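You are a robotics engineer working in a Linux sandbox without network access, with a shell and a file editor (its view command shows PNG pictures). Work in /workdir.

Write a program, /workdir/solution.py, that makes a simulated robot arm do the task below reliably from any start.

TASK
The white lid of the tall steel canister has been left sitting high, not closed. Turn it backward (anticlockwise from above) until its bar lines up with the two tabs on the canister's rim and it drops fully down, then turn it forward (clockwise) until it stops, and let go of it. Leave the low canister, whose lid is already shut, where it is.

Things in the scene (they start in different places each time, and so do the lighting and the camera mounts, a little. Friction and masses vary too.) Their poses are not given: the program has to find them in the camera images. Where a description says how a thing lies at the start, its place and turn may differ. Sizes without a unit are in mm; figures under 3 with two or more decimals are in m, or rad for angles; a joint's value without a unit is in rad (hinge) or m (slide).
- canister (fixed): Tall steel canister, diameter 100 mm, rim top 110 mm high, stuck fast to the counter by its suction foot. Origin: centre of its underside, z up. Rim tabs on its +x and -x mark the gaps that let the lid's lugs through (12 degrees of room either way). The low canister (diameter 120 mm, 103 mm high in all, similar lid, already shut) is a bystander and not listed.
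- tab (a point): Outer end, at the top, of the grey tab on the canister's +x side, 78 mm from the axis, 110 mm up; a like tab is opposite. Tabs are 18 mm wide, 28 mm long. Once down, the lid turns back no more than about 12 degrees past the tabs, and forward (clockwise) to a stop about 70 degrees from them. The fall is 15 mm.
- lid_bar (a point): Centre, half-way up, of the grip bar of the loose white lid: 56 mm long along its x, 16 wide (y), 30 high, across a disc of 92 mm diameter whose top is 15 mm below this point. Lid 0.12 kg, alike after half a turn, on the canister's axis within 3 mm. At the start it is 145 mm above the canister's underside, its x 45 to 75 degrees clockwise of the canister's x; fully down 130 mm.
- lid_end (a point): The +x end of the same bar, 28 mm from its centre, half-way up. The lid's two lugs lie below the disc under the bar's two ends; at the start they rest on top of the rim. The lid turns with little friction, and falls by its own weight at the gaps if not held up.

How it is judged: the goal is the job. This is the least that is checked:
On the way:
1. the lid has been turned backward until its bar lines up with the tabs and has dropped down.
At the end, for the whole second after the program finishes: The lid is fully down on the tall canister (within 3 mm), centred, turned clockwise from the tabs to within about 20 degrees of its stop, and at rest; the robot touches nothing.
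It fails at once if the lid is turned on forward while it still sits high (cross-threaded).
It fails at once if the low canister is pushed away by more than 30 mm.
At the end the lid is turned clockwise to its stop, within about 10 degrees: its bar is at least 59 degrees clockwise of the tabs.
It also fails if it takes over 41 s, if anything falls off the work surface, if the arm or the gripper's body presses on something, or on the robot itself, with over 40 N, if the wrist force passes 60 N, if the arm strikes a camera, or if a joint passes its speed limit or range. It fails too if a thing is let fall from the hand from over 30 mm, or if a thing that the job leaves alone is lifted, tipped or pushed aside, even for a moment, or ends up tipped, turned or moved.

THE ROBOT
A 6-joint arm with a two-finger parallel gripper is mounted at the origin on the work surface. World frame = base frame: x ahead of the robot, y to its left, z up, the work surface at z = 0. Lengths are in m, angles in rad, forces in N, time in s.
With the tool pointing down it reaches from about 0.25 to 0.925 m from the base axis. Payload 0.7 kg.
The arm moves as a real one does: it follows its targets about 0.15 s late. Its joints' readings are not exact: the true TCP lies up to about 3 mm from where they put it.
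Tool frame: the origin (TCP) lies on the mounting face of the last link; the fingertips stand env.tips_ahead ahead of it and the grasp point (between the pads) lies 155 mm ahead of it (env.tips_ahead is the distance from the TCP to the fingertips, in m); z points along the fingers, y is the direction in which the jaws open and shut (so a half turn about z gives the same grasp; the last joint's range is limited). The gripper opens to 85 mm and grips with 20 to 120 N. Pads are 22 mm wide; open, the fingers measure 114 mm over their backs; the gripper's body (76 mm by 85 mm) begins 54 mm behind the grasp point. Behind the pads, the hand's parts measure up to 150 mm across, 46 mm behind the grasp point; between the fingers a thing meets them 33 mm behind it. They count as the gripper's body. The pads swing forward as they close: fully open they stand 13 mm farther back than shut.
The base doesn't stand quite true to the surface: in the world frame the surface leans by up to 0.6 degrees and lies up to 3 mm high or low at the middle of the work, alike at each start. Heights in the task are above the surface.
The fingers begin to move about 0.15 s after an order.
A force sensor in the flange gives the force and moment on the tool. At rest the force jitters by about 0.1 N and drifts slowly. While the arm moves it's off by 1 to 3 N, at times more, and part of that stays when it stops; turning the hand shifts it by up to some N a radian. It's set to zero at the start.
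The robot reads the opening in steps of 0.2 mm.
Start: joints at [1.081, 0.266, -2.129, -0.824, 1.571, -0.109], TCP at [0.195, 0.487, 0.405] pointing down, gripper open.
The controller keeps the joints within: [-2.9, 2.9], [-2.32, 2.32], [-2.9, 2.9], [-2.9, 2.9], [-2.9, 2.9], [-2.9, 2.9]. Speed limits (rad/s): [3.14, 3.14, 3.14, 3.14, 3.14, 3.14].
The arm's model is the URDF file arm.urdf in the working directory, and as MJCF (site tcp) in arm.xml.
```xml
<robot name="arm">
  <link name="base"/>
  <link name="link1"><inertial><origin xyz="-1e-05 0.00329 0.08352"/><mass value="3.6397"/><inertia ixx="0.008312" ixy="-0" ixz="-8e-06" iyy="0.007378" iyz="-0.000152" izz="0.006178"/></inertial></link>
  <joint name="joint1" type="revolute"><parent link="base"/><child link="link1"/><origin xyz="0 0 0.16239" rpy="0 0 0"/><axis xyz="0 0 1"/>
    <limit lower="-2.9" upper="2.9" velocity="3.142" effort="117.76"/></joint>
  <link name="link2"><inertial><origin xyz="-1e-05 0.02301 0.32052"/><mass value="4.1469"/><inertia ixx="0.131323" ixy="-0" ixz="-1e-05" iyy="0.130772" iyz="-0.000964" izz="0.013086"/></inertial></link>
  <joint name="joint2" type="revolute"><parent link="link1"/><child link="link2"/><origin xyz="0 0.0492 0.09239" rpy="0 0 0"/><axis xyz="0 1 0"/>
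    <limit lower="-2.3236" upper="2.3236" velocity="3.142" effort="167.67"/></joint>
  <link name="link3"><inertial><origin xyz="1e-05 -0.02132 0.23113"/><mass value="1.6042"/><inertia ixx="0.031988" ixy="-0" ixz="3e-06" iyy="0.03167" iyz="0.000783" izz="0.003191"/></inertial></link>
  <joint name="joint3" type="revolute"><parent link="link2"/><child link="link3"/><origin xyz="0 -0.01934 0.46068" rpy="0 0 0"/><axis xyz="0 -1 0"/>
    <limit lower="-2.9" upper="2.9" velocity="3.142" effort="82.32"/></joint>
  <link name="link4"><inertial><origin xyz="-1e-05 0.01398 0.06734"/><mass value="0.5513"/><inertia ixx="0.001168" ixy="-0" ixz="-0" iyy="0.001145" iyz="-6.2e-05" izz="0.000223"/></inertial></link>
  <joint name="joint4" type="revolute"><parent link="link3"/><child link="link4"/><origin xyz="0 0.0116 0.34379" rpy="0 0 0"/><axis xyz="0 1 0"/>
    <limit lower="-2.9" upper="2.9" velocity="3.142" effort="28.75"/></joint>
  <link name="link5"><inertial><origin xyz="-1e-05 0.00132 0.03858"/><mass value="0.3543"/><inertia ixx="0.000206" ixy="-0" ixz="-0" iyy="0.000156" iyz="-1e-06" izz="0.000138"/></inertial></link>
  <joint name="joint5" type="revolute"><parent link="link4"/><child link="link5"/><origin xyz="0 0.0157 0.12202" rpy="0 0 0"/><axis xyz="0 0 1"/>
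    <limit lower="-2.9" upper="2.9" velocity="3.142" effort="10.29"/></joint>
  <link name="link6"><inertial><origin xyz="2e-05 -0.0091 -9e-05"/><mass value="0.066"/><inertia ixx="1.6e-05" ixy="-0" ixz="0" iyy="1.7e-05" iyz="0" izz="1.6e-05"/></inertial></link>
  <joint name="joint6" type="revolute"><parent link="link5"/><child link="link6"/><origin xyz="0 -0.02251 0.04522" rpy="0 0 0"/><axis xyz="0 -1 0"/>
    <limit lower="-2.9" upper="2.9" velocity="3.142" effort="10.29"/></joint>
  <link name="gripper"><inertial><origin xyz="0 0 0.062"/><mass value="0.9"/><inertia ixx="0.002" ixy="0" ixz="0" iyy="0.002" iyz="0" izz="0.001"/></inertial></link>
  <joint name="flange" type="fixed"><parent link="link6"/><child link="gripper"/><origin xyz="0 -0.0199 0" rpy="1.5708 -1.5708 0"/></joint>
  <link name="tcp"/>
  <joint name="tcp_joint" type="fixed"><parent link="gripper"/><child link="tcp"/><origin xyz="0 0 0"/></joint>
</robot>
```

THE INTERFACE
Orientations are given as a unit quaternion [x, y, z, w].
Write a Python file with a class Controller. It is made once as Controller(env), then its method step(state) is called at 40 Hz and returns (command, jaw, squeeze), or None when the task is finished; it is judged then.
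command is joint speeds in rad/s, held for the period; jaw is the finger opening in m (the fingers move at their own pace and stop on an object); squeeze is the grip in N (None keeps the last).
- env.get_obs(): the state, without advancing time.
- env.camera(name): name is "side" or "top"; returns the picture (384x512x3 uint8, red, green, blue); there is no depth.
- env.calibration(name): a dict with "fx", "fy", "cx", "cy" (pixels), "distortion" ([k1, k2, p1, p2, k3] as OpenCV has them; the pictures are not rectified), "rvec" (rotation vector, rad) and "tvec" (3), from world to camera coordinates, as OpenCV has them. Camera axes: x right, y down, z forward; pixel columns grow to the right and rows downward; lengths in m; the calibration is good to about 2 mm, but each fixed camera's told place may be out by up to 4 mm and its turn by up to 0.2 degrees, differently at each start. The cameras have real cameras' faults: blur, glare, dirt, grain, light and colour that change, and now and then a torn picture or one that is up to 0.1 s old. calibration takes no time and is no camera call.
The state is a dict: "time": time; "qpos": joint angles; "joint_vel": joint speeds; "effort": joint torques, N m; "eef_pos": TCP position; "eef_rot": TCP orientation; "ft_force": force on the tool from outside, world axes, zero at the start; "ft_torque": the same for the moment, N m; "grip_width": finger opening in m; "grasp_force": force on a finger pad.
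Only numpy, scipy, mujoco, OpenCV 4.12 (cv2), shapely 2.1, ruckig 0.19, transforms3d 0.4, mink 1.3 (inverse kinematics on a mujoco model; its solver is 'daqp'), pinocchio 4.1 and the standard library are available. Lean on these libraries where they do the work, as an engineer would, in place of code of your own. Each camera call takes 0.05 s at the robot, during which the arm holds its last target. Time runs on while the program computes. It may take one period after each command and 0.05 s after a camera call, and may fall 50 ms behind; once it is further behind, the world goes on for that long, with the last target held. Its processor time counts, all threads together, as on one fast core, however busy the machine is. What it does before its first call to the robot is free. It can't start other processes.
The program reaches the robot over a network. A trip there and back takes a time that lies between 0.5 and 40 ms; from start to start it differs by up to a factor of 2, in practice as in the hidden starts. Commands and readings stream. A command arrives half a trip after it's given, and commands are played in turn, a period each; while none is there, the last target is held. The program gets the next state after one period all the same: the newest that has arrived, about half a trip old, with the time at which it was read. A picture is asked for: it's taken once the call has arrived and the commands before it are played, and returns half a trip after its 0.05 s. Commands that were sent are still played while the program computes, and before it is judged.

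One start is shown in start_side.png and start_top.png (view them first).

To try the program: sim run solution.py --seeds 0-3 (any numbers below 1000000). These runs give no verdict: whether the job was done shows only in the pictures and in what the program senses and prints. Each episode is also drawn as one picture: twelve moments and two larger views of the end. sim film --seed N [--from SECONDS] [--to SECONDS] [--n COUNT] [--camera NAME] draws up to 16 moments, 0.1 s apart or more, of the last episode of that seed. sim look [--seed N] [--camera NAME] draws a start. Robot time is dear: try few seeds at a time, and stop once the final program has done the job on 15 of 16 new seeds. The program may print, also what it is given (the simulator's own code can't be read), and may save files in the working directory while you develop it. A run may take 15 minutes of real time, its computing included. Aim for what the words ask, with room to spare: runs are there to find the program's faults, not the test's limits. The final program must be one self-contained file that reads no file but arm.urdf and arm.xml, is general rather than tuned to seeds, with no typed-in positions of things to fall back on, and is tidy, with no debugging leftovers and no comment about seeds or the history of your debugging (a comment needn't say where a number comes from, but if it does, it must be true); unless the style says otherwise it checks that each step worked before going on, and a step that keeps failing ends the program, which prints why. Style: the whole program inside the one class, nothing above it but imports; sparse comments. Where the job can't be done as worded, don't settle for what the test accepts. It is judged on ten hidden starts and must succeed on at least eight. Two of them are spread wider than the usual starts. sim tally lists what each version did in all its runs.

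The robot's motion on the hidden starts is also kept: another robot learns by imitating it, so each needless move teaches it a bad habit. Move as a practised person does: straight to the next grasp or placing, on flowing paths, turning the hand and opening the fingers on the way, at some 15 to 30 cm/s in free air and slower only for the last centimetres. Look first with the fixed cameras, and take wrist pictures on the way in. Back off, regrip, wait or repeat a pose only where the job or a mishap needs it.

View /workdir/start_side.png

View /workdir/start_top.png

```bash
cd /workdir; ls -la; cat arm.xml; sim --help; nproc
```

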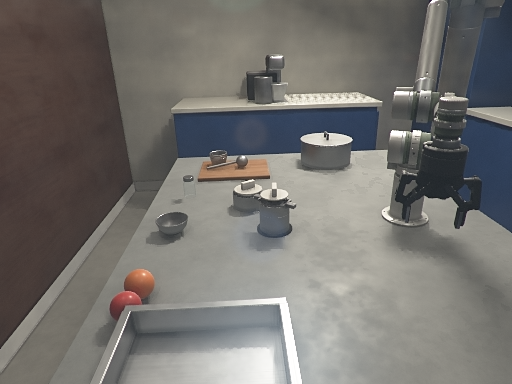

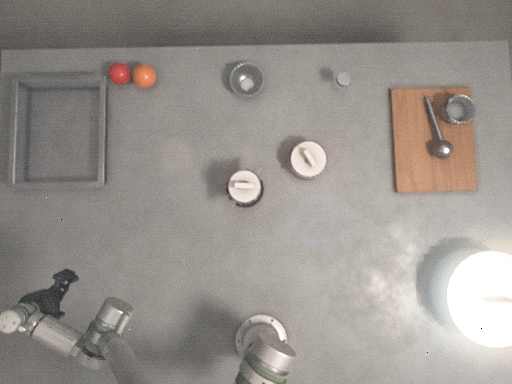

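```text
total 560
drwxr-xr-x  3 agent agent   4096 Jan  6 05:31 .
drwxr-xr-x 23 root  root    4096 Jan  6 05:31 ..
-rw-r--r--  1 agent agent   3024 Jan  1  1970 arm.urdf
-rw-r--r--  1 agent agent   2065 Jan  1  1970 arm.xml
drwxr-xr-x  2 agent agent   4096 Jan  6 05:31 pics
-rw-r--r--  1 agent agent 219878 Jan  1  1970 start_side.png
-rw-r--r--  1 agent agent 327860 Jan  1  1970 start_top.png
<mujoco model="arm">
  <compiler angle="radian" eulerseq="XYZ"/>
  <worldbody>
    <body name="link1" pos="0 0 0.16239" euler="0 0 0">
      <joint name="joint1" axis="0 0 1" range="-2.9 2.9" armature="2.61"/>
      <inertial pos="-1e-05 0.00329 0.08352" mass="3.6397" fullinertia="0.008312 0.007378 0.006178 -0 -8e-06 -0.000152"/>
      <body name="link2" pos="0 0.0492 0.09239" euler="0 0 0">
        <joint name="joint2" axis="0 1 0" range="-2.3236 2.3236" armature="4.22"/>
        <inertial pos="-1e-05 0.02301 0.32052" mass="4.1469" fullinertia="0.131323 0.130772 0.013086 -0 -1e-05 -0.000964"/>
        <body name="link3" pos="0 -0.01934 0.46068" euler="0 0 0">
          <joint name="joint3" axis="0 -1 0" range="-2.9 2.9" armature="0.944"/>
          <inertial pos="1e-05 -0.02132 0.23113" mass="1.6042" fullinertia="0.031988 0.03167 0.003191 -0 3e-06 0.000783"/>
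          <body name="link4" pos="0 0.0116 0.34379" euler="0 0 0">
            <joint name="joint4" axis="0 1 0" range="-2.9 2.9" armature="0.153"/>
            <inertial pos="-1e-05 0.01398 0.06734" mass="0.5513" fullinertia="0.001168 0.001145 0.000223 -0 -0 -6.2e-05"/>
            <body name="link5" pos="0 0.0157 0.12202" euler="0 0 0">
              <joint name="joint5" axis="0 0 1" range="-2.9 2.9" armature="0.0351"/>
              <inertial pos="-1e-05 0.00132 0.03858" mass="0.3543" fullinertia="0.000206 0.000156 0.000138 -0 -0 -1e-06"/>
              <body name="link6" pos="0 -0.02251 0.04522" euler="0 0 0">
                <joint name="joint6" axis="0 -1 0" range="-2.9 2.9" armature="0.0277"/>
                <inertial pos="2e-05 -0.0091 -9e-05" mass="0.066" fullinertia="1.6e-05 1.7e-05 1.6e-05 -0 0 0"/>
                <body name="gripper" pos="0 -0.0199 0" euler="1.5708 -1.5708 0">
                  <inertial pos="0 0 0.062" mass="0.9" diaginertia="0.002 0.002 0.001"/>
                  <site name="tcp" pos="0 0 0"/>
                </body>
              </body>
            </body>
          </body>
        </body>
      </body>
    </body>
  </worldbody>
</mujoco>usage: sim [-h] {run,look,film,tally} ...

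positional arguments:
  {run,look,film,tally}

options:
  -h, --help            show this help message and exit
4
```

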